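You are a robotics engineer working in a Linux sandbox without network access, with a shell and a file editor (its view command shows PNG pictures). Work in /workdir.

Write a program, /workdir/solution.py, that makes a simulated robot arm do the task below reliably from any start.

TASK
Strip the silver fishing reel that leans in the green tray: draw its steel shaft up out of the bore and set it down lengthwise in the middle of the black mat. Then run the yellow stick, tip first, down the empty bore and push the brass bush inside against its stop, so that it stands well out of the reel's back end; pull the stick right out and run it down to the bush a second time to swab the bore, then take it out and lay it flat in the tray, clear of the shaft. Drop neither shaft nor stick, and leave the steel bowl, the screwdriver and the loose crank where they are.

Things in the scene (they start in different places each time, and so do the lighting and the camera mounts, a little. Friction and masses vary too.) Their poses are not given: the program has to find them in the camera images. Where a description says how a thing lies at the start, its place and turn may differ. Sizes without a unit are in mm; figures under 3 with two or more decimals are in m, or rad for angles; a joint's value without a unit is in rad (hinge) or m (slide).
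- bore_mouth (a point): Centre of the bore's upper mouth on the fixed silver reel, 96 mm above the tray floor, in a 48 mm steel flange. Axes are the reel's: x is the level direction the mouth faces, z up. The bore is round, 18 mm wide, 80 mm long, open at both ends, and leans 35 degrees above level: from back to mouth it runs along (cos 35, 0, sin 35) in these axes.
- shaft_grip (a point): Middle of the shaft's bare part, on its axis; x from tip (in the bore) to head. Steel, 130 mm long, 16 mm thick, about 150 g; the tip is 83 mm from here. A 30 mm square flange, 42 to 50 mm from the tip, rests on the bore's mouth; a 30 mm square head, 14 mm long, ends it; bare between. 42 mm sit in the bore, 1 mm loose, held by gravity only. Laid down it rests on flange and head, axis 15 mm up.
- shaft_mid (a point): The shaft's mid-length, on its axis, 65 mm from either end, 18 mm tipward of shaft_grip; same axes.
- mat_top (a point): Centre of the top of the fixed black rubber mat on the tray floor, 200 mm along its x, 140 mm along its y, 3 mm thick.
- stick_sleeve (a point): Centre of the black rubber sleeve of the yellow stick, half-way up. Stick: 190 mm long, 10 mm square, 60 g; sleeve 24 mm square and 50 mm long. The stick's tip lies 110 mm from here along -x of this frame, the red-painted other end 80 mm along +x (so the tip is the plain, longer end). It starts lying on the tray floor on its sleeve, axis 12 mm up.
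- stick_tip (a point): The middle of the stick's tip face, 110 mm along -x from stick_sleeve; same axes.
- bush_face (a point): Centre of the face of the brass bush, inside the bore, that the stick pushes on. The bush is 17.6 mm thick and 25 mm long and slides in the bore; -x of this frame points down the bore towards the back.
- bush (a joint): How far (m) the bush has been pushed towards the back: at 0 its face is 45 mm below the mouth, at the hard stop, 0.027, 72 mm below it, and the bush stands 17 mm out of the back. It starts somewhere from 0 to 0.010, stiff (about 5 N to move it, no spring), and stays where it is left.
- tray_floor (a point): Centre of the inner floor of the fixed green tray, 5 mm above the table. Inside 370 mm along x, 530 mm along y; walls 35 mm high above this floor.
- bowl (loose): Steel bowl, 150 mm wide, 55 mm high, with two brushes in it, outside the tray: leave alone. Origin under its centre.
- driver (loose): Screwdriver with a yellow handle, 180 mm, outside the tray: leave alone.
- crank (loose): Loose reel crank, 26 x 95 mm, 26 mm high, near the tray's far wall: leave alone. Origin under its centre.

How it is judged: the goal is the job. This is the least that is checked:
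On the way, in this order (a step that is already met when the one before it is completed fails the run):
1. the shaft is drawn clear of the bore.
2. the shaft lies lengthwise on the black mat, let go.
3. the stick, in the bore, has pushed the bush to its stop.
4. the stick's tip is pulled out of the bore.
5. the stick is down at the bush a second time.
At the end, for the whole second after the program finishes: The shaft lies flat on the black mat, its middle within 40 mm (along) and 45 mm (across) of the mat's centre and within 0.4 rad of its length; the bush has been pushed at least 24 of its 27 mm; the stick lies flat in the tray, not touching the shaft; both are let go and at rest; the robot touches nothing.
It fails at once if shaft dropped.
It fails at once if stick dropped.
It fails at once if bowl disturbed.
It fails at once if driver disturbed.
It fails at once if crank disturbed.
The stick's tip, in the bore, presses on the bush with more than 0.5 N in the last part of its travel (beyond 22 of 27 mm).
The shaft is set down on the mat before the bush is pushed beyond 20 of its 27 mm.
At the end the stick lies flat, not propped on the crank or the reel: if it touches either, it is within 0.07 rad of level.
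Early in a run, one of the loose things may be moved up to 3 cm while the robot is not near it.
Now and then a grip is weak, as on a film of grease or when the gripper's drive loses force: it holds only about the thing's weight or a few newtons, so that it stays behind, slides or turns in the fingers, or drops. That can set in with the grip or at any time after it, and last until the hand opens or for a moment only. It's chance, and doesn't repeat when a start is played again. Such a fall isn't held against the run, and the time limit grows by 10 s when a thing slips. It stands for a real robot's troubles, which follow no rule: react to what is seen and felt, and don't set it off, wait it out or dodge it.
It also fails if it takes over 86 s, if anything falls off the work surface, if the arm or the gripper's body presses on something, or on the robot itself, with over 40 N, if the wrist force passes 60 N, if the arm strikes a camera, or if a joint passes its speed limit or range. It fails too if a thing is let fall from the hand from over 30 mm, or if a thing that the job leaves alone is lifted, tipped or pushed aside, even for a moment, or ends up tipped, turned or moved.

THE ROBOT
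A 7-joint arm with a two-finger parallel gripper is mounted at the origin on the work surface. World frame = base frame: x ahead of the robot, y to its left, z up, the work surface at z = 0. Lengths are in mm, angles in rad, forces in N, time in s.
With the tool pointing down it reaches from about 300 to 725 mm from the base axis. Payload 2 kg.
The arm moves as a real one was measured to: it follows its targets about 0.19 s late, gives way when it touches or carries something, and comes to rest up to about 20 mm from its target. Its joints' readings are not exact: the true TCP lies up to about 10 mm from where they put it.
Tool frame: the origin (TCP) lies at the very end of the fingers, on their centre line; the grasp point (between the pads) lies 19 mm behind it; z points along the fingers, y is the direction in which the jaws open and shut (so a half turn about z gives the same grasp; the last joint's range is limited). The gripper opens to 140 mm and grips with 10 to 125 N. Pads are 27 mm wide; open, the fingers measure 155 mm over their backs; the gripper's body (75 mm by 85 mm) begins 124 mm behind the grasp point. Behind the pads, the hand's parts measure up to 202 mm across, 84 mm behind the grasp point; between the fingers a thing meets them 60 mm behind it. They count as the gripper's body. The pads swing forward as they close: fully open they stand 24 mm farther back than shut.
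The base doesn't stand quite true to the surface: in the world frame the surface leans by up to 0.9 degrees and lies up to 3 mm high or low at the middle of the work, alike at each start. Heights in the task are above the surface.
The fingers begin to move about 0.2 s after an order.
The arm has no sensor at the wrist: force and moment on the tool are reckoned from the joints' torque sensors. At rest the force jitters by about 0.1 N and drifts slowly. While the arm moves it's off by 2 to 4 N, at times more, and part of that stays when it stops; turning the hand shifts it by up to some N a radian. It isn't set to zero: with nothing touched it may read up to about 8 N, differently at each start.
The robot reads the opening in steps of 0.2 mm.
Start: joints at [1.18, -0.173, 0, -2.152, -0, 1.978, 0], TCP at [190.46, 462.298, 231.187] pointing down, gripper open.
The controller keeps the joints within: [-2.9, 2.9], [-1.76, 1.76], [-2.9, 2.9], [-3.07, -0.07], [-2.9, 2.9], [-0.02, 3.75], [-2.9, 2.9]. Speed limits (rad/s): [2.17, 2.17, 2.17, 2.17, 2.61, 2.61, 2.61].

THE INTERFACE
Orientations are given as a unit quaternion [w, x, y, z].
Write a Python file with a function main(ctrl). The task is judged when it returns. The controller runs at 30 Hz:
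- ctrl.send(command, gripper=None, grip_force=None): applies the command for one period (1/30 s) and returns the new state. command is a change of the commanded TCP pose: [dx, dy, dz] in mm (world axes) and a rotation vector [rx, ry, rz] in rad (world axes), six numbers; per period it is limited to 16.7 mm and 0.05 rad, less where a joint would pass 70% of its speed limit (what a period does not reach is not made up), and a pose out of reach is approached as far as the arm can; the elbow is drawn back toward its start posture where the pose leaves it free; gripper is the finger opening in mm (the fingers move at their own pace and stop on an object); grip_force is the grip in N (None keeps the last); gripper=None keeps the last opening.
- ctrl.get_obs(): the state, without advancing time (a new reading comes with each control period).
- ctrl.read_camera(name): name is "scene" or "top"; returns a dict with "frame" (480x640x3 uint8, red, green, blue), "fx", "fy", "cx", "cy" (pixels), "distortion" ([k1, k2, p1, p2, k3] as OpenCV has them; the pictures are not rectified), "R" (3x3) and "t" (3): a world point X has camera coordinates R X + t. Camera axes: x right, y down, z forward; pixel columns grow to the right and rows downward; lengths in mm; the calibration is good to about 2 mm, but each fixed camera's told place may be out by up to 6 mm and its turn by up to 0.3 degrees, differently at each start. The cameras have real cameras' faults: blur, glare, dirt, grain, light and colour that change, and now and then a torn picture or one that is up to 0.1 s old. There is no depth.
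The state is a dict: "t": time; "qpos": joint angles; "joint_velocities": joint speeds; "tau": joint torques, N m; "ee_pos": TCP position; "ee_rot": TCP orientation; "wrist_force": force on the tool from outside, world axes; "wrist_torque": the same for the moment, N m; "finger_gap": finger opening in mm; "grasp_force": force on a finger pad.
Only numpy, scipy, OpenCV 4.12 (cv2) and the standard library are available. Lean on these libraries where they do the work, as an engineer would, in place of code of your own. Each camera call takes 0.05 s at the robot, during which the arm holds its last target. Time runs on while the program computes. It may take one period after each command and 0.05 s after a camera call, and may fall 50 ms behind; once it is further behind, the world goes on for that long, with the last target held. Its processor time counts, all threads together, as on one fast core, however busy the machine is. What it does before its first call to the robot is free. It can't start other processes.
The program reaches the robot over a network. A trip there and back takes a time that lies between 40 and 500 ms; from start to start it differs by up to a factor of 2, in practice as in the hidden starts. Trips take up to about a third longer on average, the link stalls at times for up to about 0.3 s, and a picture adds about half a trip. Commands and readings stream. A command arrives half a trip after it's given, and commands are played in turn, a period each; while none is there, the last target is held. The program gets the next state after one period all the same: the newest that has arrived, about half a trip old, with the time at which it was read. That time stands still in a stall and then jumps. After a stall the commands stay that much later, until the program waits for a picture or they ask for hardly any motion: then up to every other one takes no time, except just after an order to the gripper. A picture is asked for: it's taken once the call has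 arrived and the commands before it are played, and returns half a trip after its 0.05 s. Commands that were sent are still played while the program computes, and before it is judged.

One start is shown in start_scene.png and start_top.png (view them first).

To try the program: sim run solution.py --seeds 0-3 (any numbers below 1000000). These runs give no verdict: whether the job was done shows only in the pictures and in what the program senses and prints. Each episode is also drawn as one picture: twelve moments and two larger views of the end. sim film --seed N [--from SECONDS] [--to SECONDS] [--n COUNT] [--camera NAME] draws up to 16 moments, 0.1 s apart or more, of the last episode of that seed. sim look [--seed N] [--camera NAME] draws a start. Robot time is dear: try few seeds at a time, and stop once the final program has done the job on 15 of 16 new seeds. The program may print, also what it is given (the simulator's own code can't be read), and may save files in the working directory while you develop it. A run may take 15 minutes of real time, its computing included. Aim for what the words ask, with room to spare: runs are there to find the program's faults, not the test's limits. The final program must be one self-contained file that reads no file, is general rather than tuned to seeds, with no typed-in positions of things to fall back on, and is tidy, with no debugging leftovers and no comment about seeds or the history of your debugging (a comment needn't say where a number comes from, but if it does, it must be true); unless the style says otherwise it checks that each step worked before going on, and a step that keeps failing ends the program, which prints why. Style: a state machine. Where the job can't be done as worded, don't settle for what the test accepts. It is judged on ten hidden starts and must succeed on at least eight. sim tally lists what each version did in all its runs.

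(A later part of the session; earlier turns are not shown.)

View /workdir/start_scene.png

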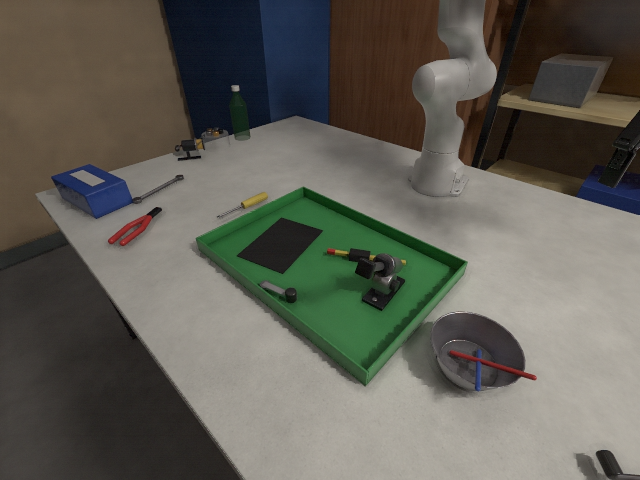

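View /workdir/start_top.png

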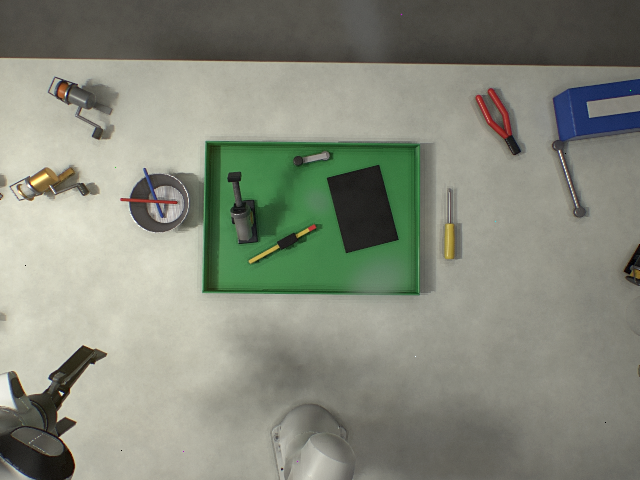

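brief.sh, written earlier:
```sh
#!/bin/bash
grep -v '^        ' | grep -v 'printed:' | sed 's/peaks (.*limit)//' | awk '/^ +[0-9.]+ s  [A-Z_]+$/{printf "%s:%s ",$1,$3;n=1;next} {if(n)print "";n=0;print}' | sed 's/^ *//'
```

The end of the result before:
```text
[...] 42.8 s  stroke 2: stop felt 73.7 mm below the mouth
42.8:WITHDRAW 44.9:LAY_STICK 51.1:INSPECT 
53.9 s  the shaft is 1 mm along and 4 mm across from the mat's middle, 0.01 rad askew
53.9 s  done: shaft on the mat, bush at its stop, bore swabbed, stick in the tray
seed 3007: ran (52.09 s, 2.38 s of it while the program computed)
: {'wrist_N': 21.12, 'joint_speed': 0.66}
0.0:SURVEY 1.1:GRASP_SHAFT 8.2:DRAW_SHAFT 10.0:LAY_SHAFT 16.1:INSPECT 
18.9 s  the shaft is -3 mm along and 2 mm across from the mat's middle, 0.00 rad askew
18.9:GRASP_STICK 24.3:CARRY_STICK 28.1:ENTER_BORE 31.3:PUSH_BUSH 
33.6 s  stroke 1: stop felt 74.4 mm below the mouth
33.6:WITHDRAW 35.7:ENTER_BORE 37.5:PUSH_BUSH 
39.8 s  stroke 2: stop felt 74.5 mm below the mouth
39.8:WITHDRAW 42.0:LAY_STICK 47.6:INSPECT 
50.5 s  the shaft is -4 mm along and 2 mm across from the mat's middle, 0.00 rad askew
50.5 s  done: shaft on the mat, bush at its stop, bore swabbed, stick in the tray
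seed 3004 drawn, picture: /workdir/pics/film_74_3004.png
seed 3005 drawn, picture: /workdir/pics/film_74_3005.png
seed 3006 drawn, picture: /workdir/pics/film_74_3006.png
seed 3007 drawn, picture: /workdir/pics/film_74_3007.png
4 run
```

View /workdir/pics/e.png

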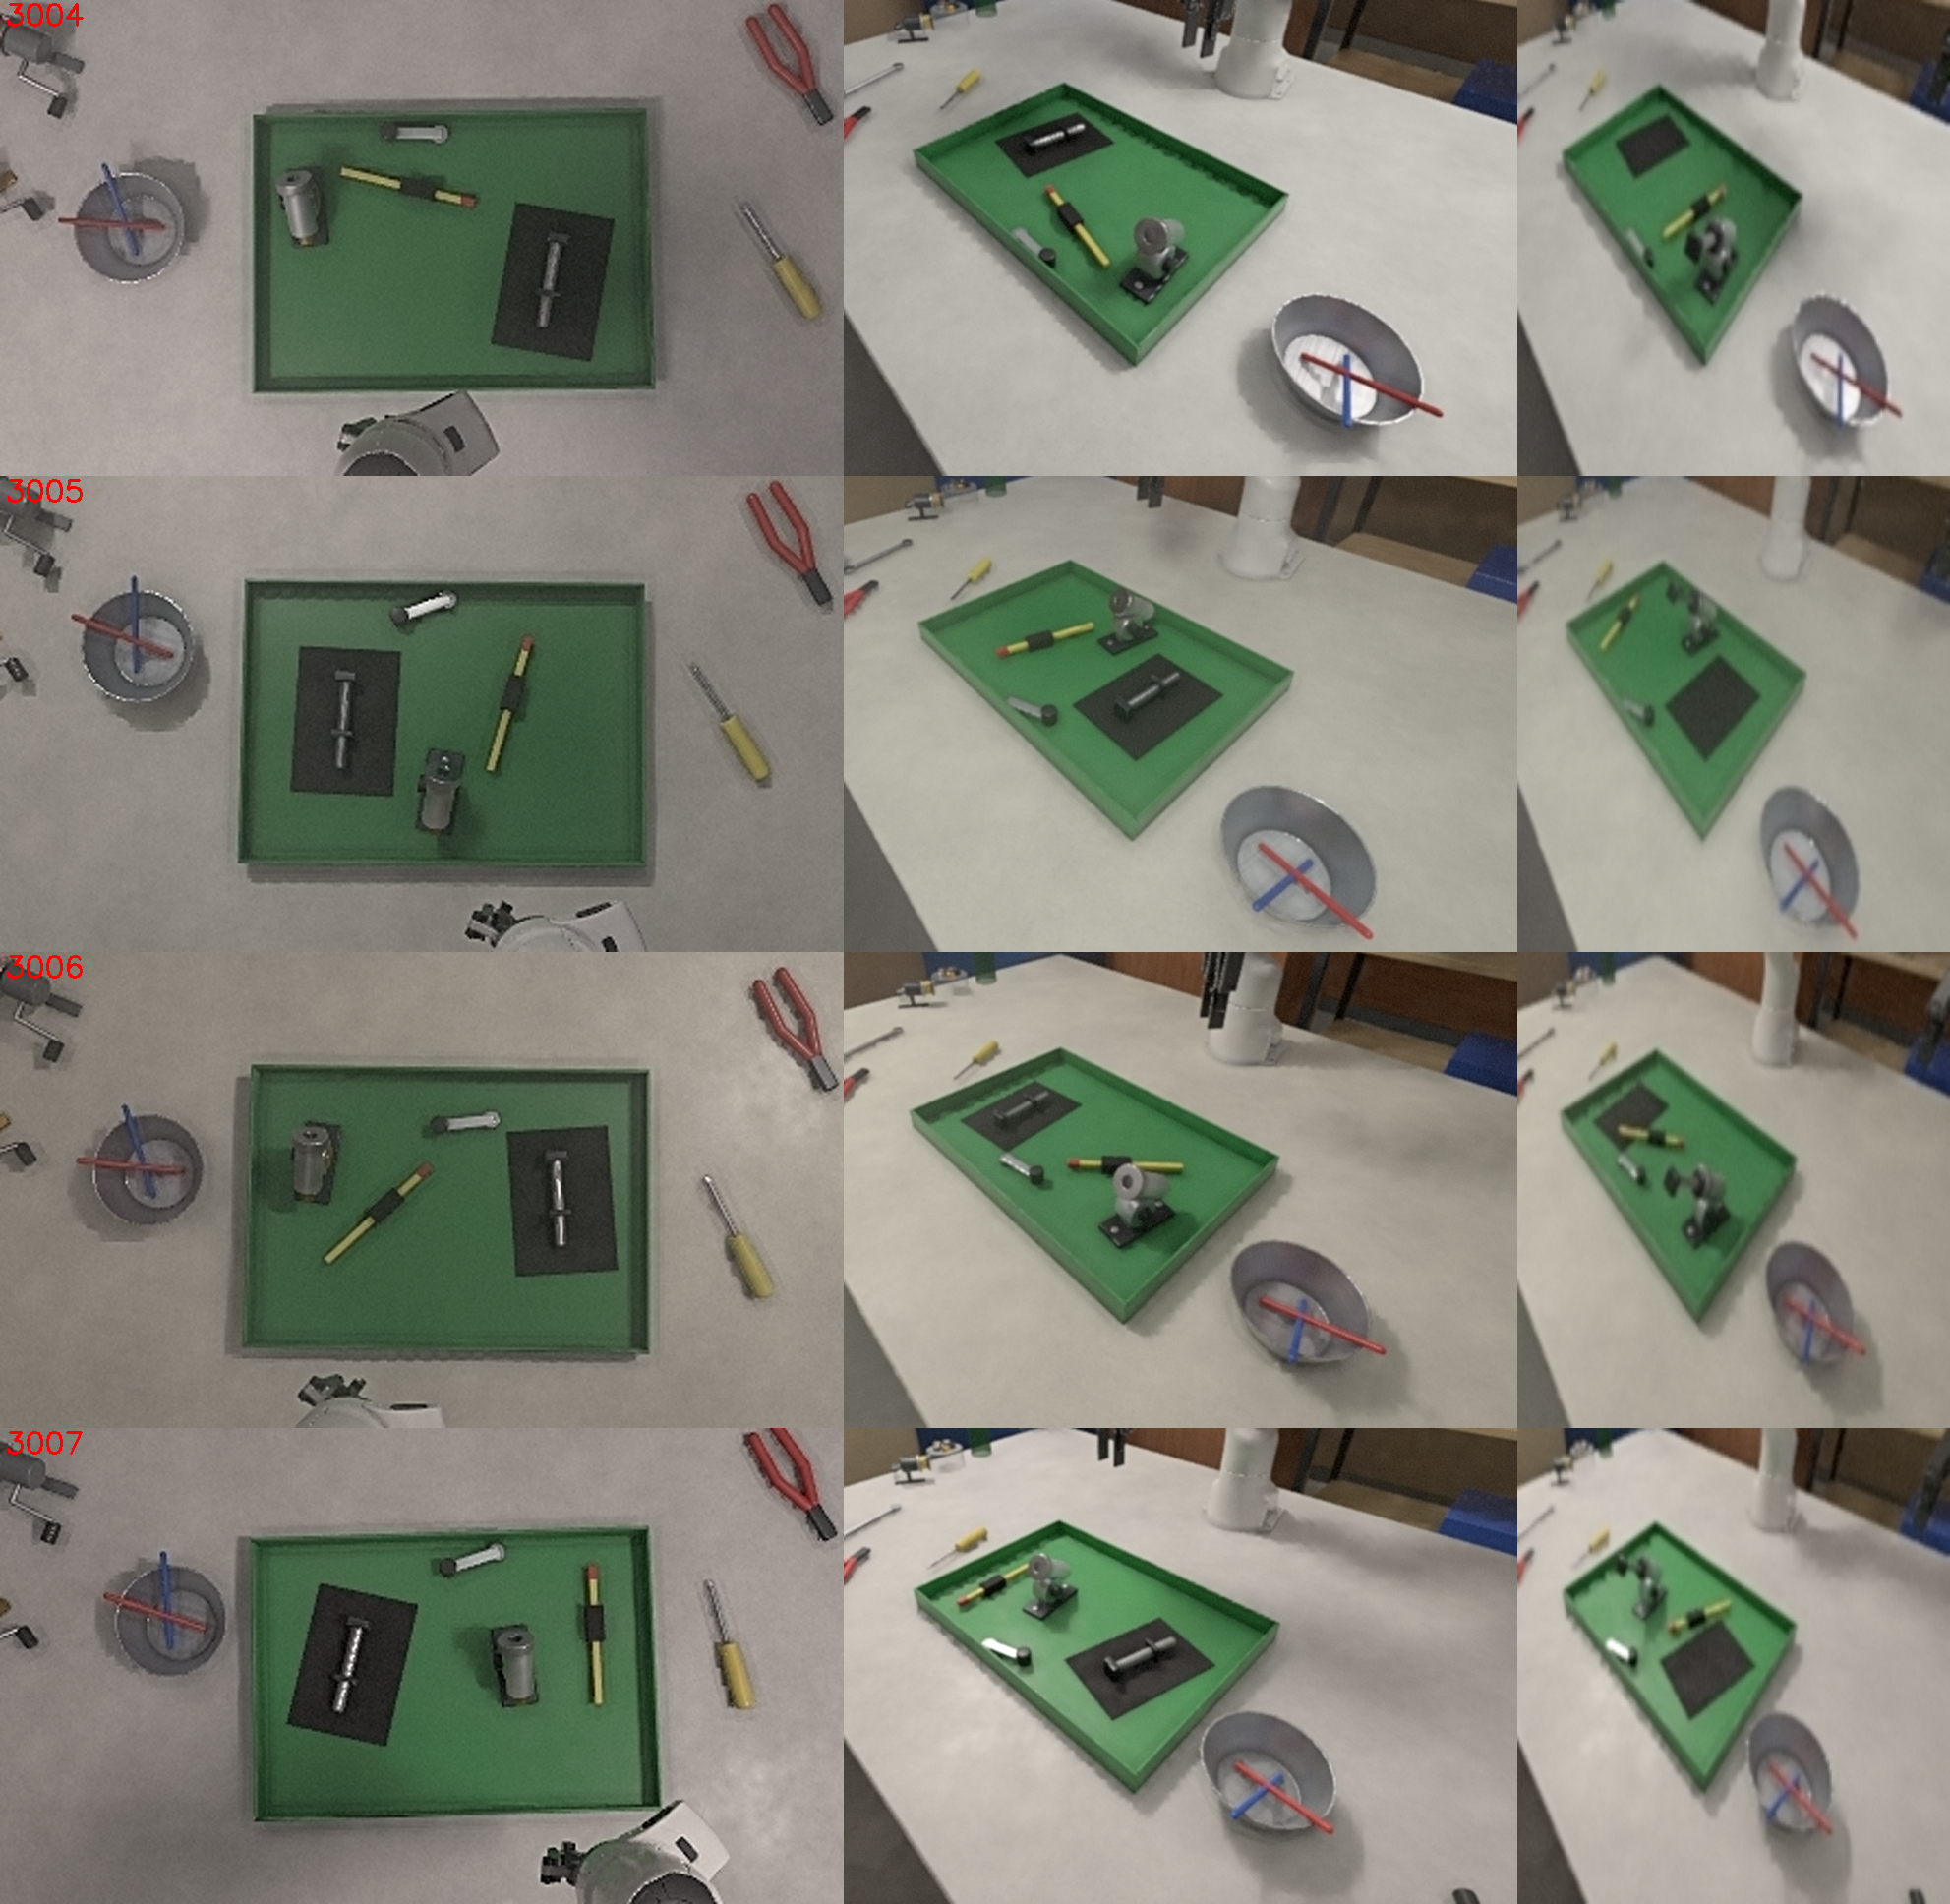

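```bash
cd /workdir && sim run solution.py --seeds 3008-3011 2>&1 | tee data/w_c.txt | dev/brief.sh; python3 dev/ends.py 3008 3009 3010 3011
```

View /workdir/pics/e.png

```text
seed 3008: ran (52.14 s, 2.58 s of it while the program computed)
: {'wrist_N': 20.6, 'joint_speed': 0.67}
0.0:SURVEY 0.9:GRASP_SHAFT 8.3:DRAW_SHAFT 10.0:LAY_SHAFT 15.9:INSPECT 
18.5 s  the shaft is 6 mm along and -0 mm across from the mat's middle, 0.00 rad askew
18.5:GRASP_STICK 24.1:CARRY_STICK 28.1:ENTER_BORE 31.3:PUSH_BUSH 
33.6 s  stroke 1: stop felt 72.2 mm below the mouth
33.6:WITHDRAW 35.6:ENTER_BORE 37.4:PUSH_BUSH 
39.9 s  stroke 2: stop felt 72.4 mm below the mouth
39.9:WITHDRAW 42.0:LAY_STICK 47.6:INSPECT 
50.5 s  the shaft is 6 mm along and -0 mm across from the mat's middle, 0.01 rad askew
50.5 s  done: shaft on the mat, bush at its stop, bore swabbed, stick in the tray
seed 3009: ran (52.49 s, 2.71 s of it while the program computed)
: {'wrist_N': 18.4, 'joint_speed': 0.59}
0.0:SURVEY 0.9:GRASP_SHAFT 8.0:DRAW_SHAFT 9.7:LAY_SHAFT 15.7:INSPECT 
18.7 s  the shaft is 1 mm along and 4 mm across from the mat's middle, 0.01 rad askew
18.7:GRASP_STICK 24.3:CARRY_STICK 27.6:ENTER_BORE 31.0:PUSH_BUSH 
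33.1 s  stroke 1: stop felt 74.1 mm below the mouth
33.1:WITHDRAW 35.5:ENTER_BORE 37.3:PUSH_BUSH 
39.6 s  stroke 2: stop felt 74.6 mm below the mouth
39.6:WITHDRAW 41.7:LAY_STICK 47.6:INSPECT 
50.7 s  the shaft is 2 mm along and 5 mm across from the mat's middle, 0.01 rad askew
50.7 s  done: shaft on the mat, bush at its stop, bore swabbed, stick in the tray
seed 3010: ran (57.16 s, 2.49 s of it while the program computed)
: {'wrist_N': 22.75, 'joint_speed': 0.62}
0.0:SURVEY 1.1:GRASP_SHAFT 8.3:DRAW_SHAFT 10.1:LAY_SHAFT 16.4:INSPECT 
19.9 s  the shaft is -1 mm along and 4 mm across from the mat's middle, 0.01 rad askew
19.9:GRASP_STICK 25.9:CARRY_STICK 31.2:ENTER_BORE 35.0:PUSH_BUSH 
37.4 s  stroke 1: stop felt 73.4 mm below the mouth
37.4:WITHDRAW 39.6:ENTER_BORE 41.4:PUSH_BUSH 
43.7 s  stroke 2: stop felt 73.5 mm below the mouth
43.7:WITHDRAW 45.8:LAY_STICK 52.3:INSPECT 
55.5 s  the shaft is -1 mm along and 4 mm across from the mat's middle, 0.01 rad askew
55.5 s  done: shaft on the mat, bush at its stop, bore swabbed, stick in the tray
seed 3011: ran (54.55 s, 2.3 s of it while the program computed)
: {'wrist_N': 20.88, 'joint_speed': 0.49}
0.0:SURVEY 0.8:GRASP_SHAFT 7.7:DRAW_SHAFT 9.4:LAY_SHAFT 15.6:INSPECT 
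18.8 s  the shaft is 0 mm along and 1 mm across from the mat's middle, 0.01 rad askew
18.8:GRASP_STICK 25.7:CARRY_STICK 29.9:ENTER_BORE 33.1:PUSH_BUSH 
35.4 s  stroke 1: stop felt 74.5 mm below the mouth
35.4:WITHDRAW 37.5:ENTER_BORE 39.7:PUSH_BUSH 
42.0 s  stroke 2: stop felt 74.7 mm below the mouth
42.0:WITHDRAW 44.1:LAY_STICK 49.7:INSPECT 
52.9 s  the shaft is 1 mm along and 1 mm across from the mat's middle, 0.02 rad askew
52.9 s  done: shaft on the mat, bush at its stop, bore swabbed, stick in the tray
seed 3008 drawn, picture: /workdir/pics/film_78_3008.png
seed 3009 drawn, picture: /workdir/pics/film_78_3009.png
seed 3010 drawn, picture: /workdir/pics/film_78_3010.png
seed 3011 drawn, picture: /workdir/pics/film_78_3011.png
4 run
```

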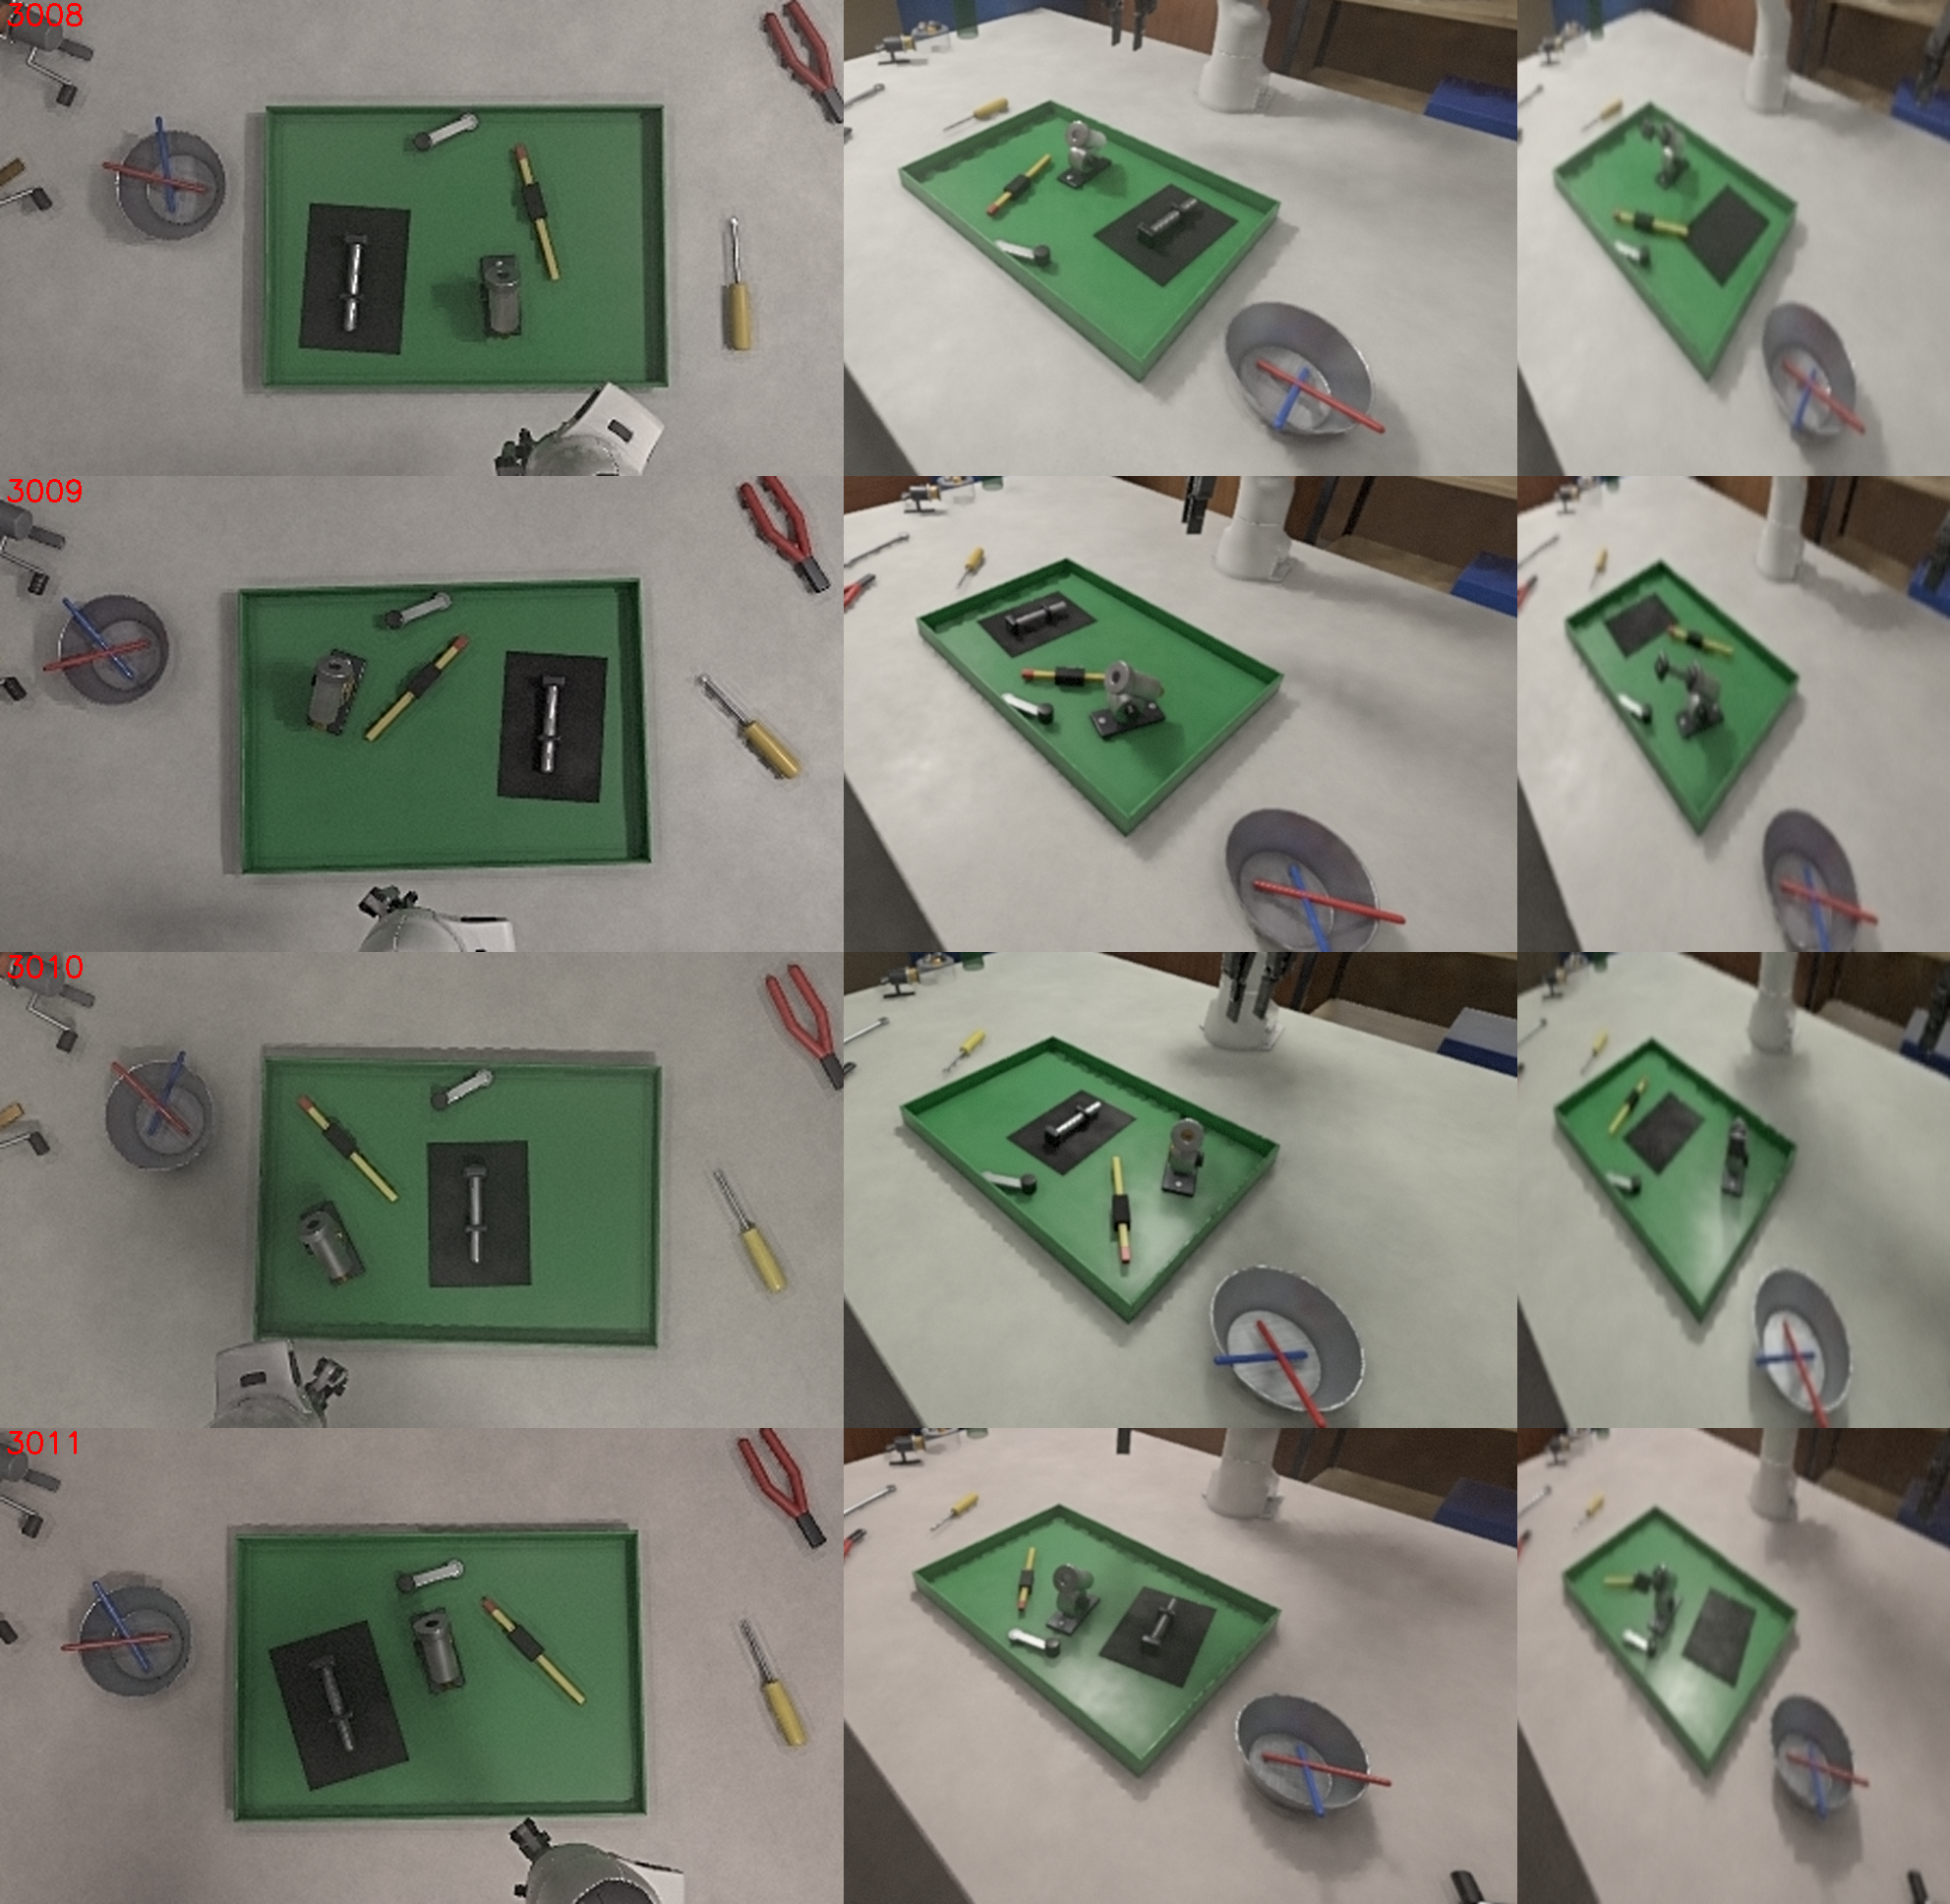

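```bash
cd /workdir && sim run solution.py --seeds 3012-3015 2>&1 | tee data/w_d.txt | dev/brief.sh; python3 dev/ends.py 3012 3013 3014 3015; md5sum solution.py; grep -n -i "seed\|debug\|pickle\|/workdir" solution.py; sim tally | tail -30
```

View /workdir/pics/e.png

```text
seed 3012: ran (73.6 s, 3.29 s of it while the program computed)
: {'wrist_N': 24.35, 'joint_speed': 0.57}
0.0:SURVEY 0.9:GRASP_SHAFT 8.0:DRAW_SHAFT 9.7:LAY_SHAFT 16.2:INSPECT 
19.9 s  the shaft is -1 mm along and 2 mm across from the mat's middle, 0.02 rad askew
19.9:GRASP_STICK 26.6:LAY_STICK 33.2:INSPECT 
36.5 s  the shaft is -1 mm along and 2 mm across from the mat's middle, 0.03 rad askew
36.5:GRASP_STICK 42.8:CARRY_STICK 46.9:ENTER_BORE 51.0:PUSH_BUSH 
53.3 s  stroke 1: stop felt 73.3 mm below the mouth
53.3:WITHDRAW 56.5:ENTER_BORE 58.8:PUSH_BUSH 
61.1 s  stroke 2: stop felt 73.5 mm below the mouth
61.1:WITHDRAW 63.3:LAY_STICK 69.1:INSPECT 
71.9 s  the shaft is -1 mm along and 2 mm across from the mat's middle, 0.03 rad askew
71.9 s  done: shaft on the mat, bush at its stop, bore swabbed, stick in the tray
seed 3013: ran (55.22 s, 2.11 s of it while the program computed)
: {'wrist_N': 21.61, 'joint_speed': 0.7}
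0.0:SURVEY 0.9:GRASP_SHAFT 7.7:DRAW_SHAFT 9.3:LAY_SHAFT 15.7:INSPECT 
18.7 s  the shaft is -1 mm along and 1 mm across from the mat's middle, 0.00 rad askew
18.7:GRASP_STICK 24.7:CARRY_STICK 30.5:ENTER_BORE 33.4:PUSH_BUSH 
35.5 s  stroke 1: stop felt 74.0 mm below the mouth
35.5:WITHDRAW 38.8:ENTER_BORE 40.7:PUSH_BUSH 
43.0 s  stroke 2: stop felt 74.5 mm below the mouth
43.0:WITHDRAW 45.1:LAY_STICK 50.8:INSPECT 
53.6 s  the shaft is -0 mm along and 1 mm across from the mat's middle, 0.01 rad askew
53.6 s  done: shaft on the mat, bush at its stop, bore swabbed, stick in the tray
seed 3014: ran (53.48 s, 2.72 s of it while the program computed)
: {'wrist_N': 21.55, 'joint_speed': 0.61}
0.0:SURVEY 0.8:GRASP_SHAFT 7.4:DRAW_SHAFT 9.1:LAY_SHAFT 15.3:INSPECT 
18.0 s  the shaft is -0 mm along and 5 mm across from the mat's middle, 0.00 rad askew
18.0:GRASP_STICK 23.5:CARRY_STICK 27.2:ENTER_BORE 30.3:PUSH_BUSH 
33.0 s  stroke 1: stop felt 72.3 mm below the mouth
33.0:WITHDRAW 35.0:ENTER_BORE 36.7:PUSH_BUSH 
39.6 s  stroke 2: stop felt 71.8 mm below the mouth
39.6:WITHDRAW 42.4:LAY_STICK 49.4:INSPECT 
51.8 s  the shaft is -0 mm along and 6 mm across from the mat's middle, 0.00 rad askew
51.8 s  done: shaft on the mat, bush at its stop, bore swabbed, stick in the tray
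seed 3015: ran (54.58 s, 2.8 s of it while the program computed)
: {'wrist_N': 20.94, 'joint_speed': 0.69}
0.0:SURVEY 0.9:GRASP_SHAFT 8.1:DRAW_SHAFT 9.9:LAY_SHAFT 16.0:INSPECT 
18.8 s  the shaft is -1 mm along and -2 mm across from the mat's middle, 0.02 rad askew
18.8:GRASP_STICK 24.6:CARRY_STICK 29.0:ENTER_BORE 32.0:PUSH_BUSH 
34.8 s  stroke 1: stop felt 73.7 mm below the mouth
34.8:WITHDRAW 37.7:ENTER_BORE 39.6:PUSH_BUSH 
41.9 s  stroke 2: stop felt 73.7 mm below the mouth
41.9:WITHDRAW 44.0:LAY_STICK 49.9:INSPECT 
52.7 s  the shaft is -1 mm along and -2 mm across from the mat's middle, 0.02 rad askew
52.7 s  done: shaft on the mat, bush at its stop, bore swabbed, stick in the tray
seed 3012 drawn, picture: /workdir/pics/film_82_3012.png
seed 3013 drawn, picture: /workdir/pics/film_82_3013.png
seed 3014 drawn, picture: /workdir/pics/film_82_3014.png
seed 3015 drawn, picture: /workdir/pics/film_82_3015.png
4 run
4437863411ccfcb112b29fc80fd70619  solution.py
versions 1-9: 28 runs
version 10, dev/logged.py: 4 runs, on seeds 1,5-7; peak wrist force 21 N, highest fall 160 mm, largest shift of a thing to be left alone 0 mm
version 11, dev/logged.py: 5 runs, on seeds 11,45,79,118,123; peak wrist force 24 N, highest fall 0 mm, largest shift of a thing to be left alone 0 mm
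version 12, dev/logged.py: 2 runs, on seeds 6-7; peak wrist force 22 N, highest fall 91 mm, largest shift of a thing to be left alone 10 mm
version 13, dev/logged.py: 1 runs, on seeds 3; peak wrist force 21 N, highest fall 0 mm, largest shift of a thing to be left alone 0 mm
version 14, solution.py: 4 runs, on seeds 1000-1003; peak wrist force 21 N, highest fall 0 mm, largest shift of a thing to be left alone 0 mm
version 15, dev/logged.py: 1 runs, on seeds 1001; peak wrist force 11 N, highest fall 0 mm, largest shift of a thing to be left alone 0 mm
version 16, solution.py: 9 runs, on seeds 1001,1004-1011; peak wrist force 24 N, highest fall 0 mm, largest shift of a thing to be left alone 0 mm
version 17, dev/logged.py: 1 runs, on seeds 1008; peak wrist force 21 N, highest fall 0 mm, largest shift of a thing to be left alone 0 mm
version 18, dev/logged.py: 2 runs, on seeds 72,1008; peak wrist force 23 N, highest fall 0 mm, largest shift of a thing to be left alone 0 mm
version 19, solution.py: 8 runs, on seeds 2000-2007; peak wrist force 25 N, highest fall 1 mm, largest shift of a thing to be left alone 0 mm
version 20, dev/logged.py: 1 runs, on seeds 2004; peak wrist force 21 N, highest fall 0 mm, largest shift of a thing to be left alone 0 mm
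version 21, solution.py as it stands: 16 runs, on seeds 3000-3015; peak wrist force 24 N, highest fall 1 mm, largest shift of a thing to be left alone 0 mm
```

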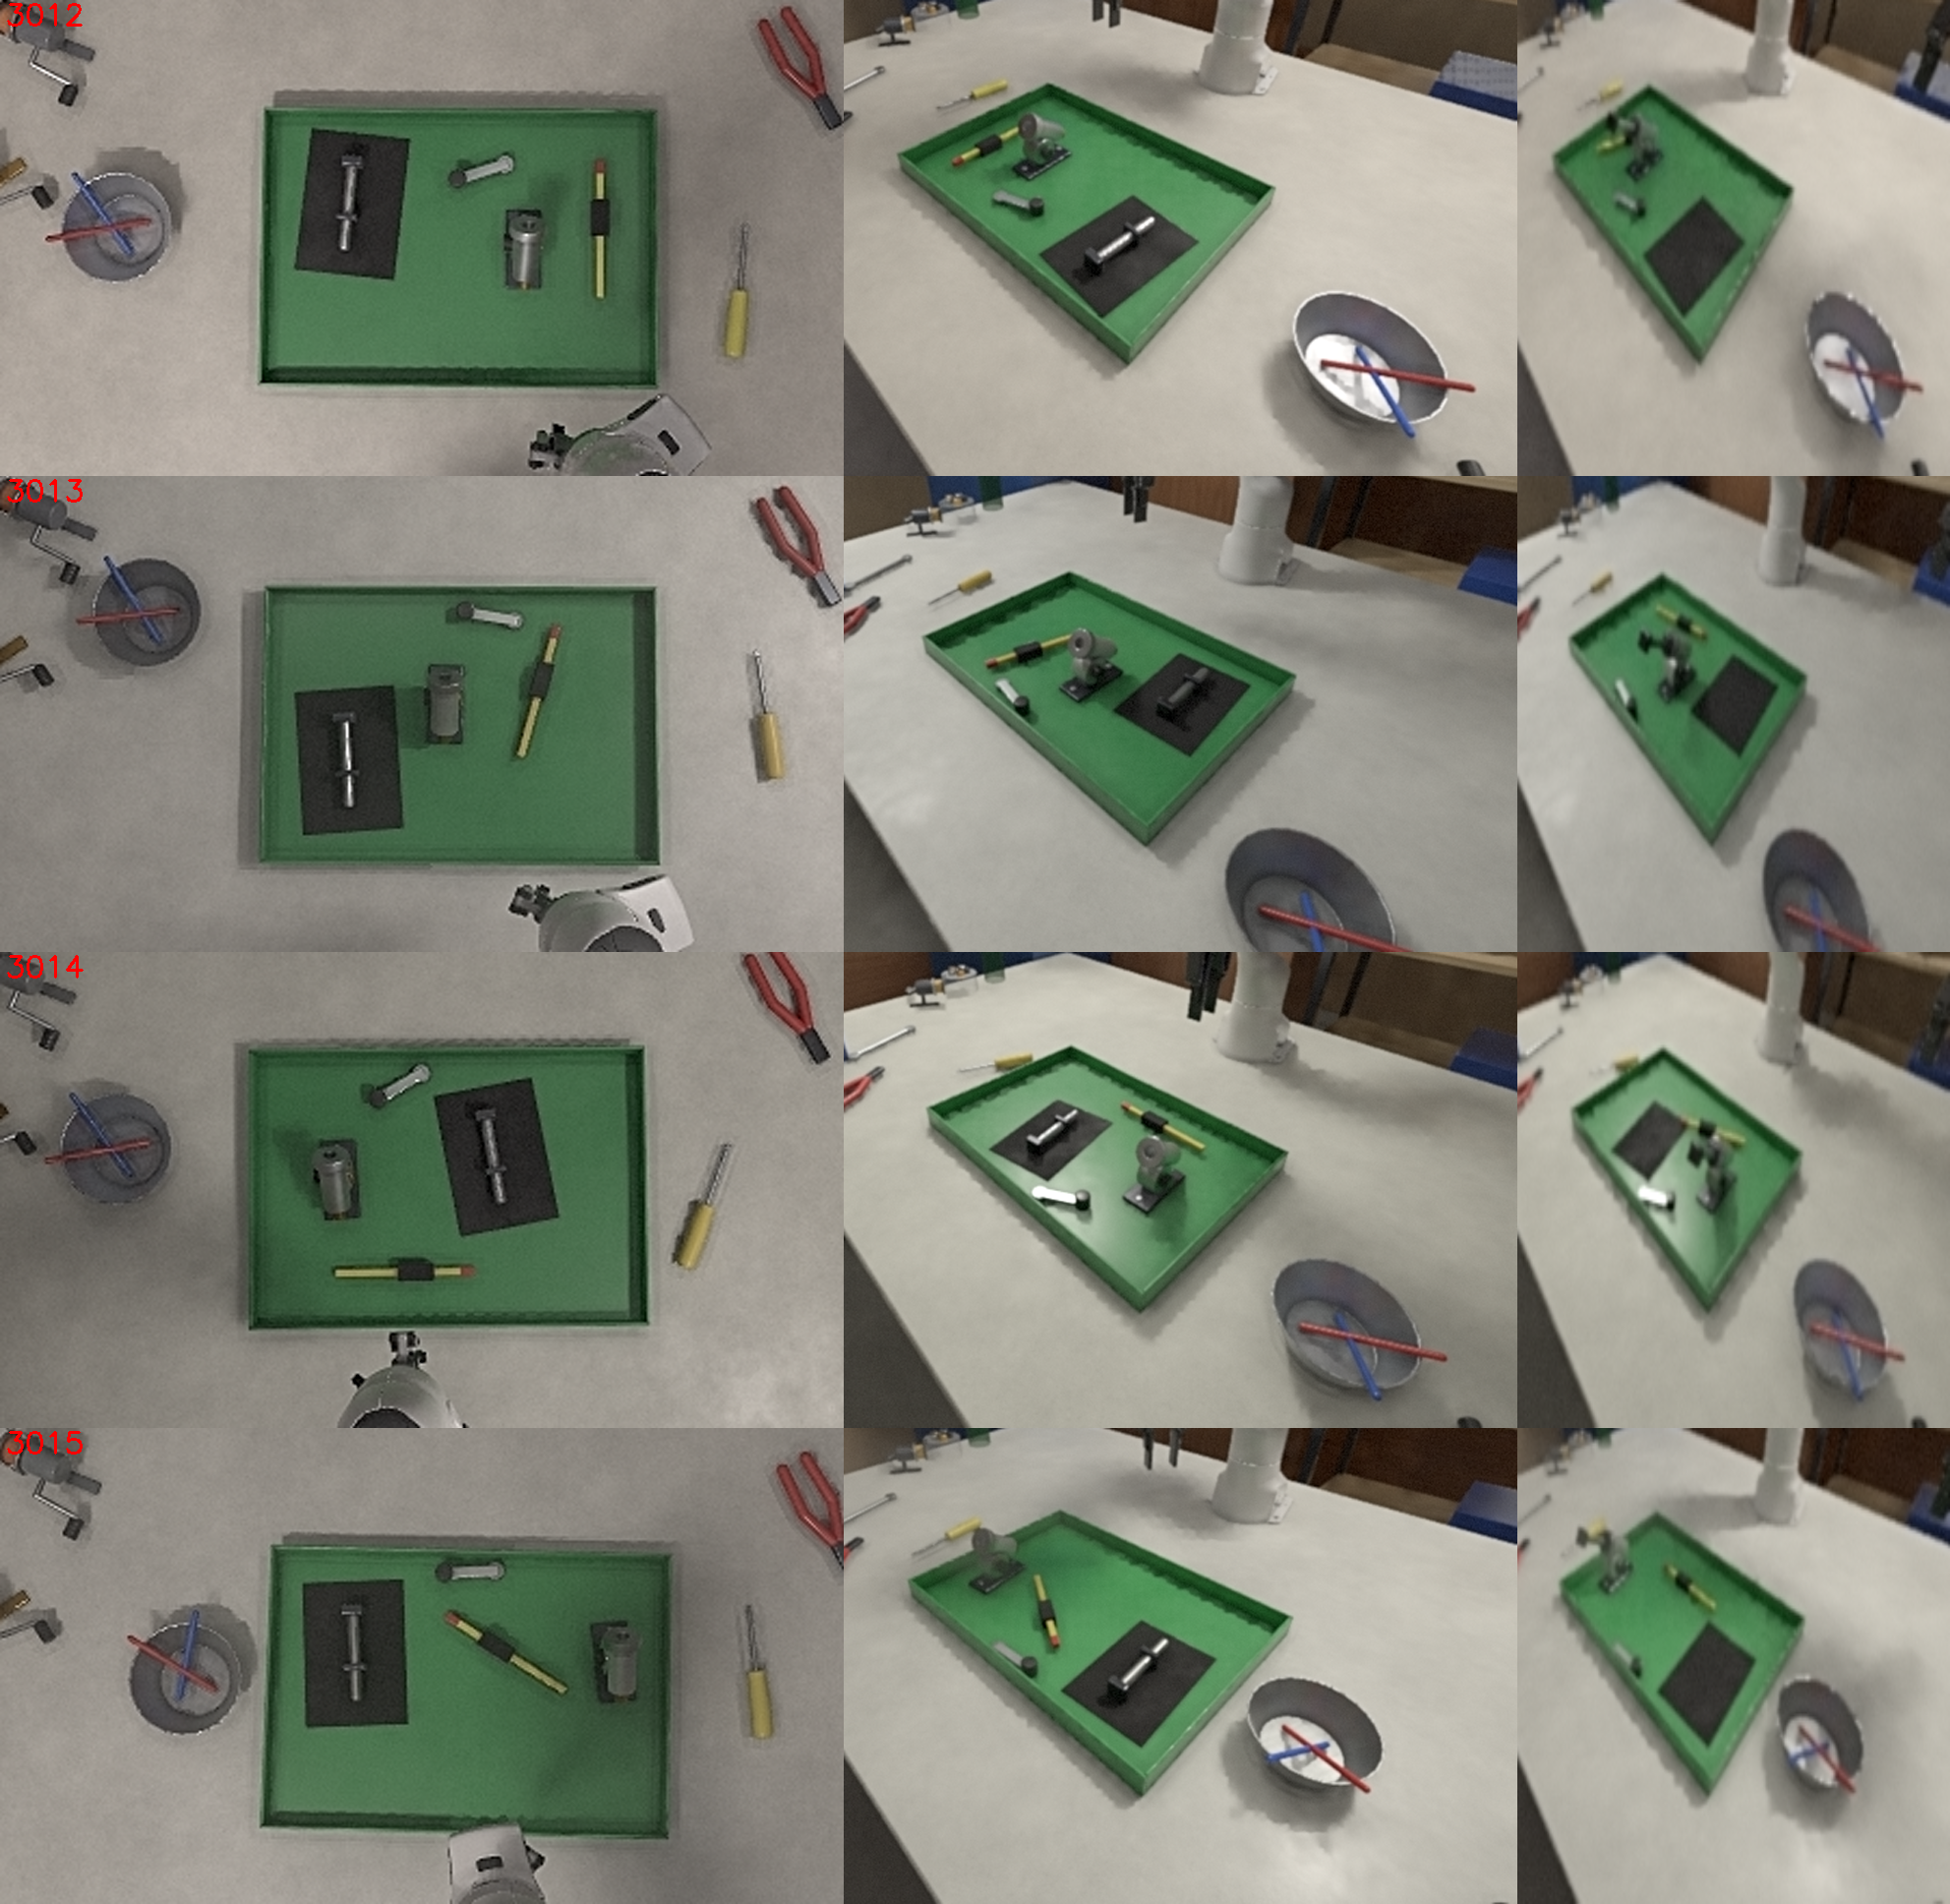

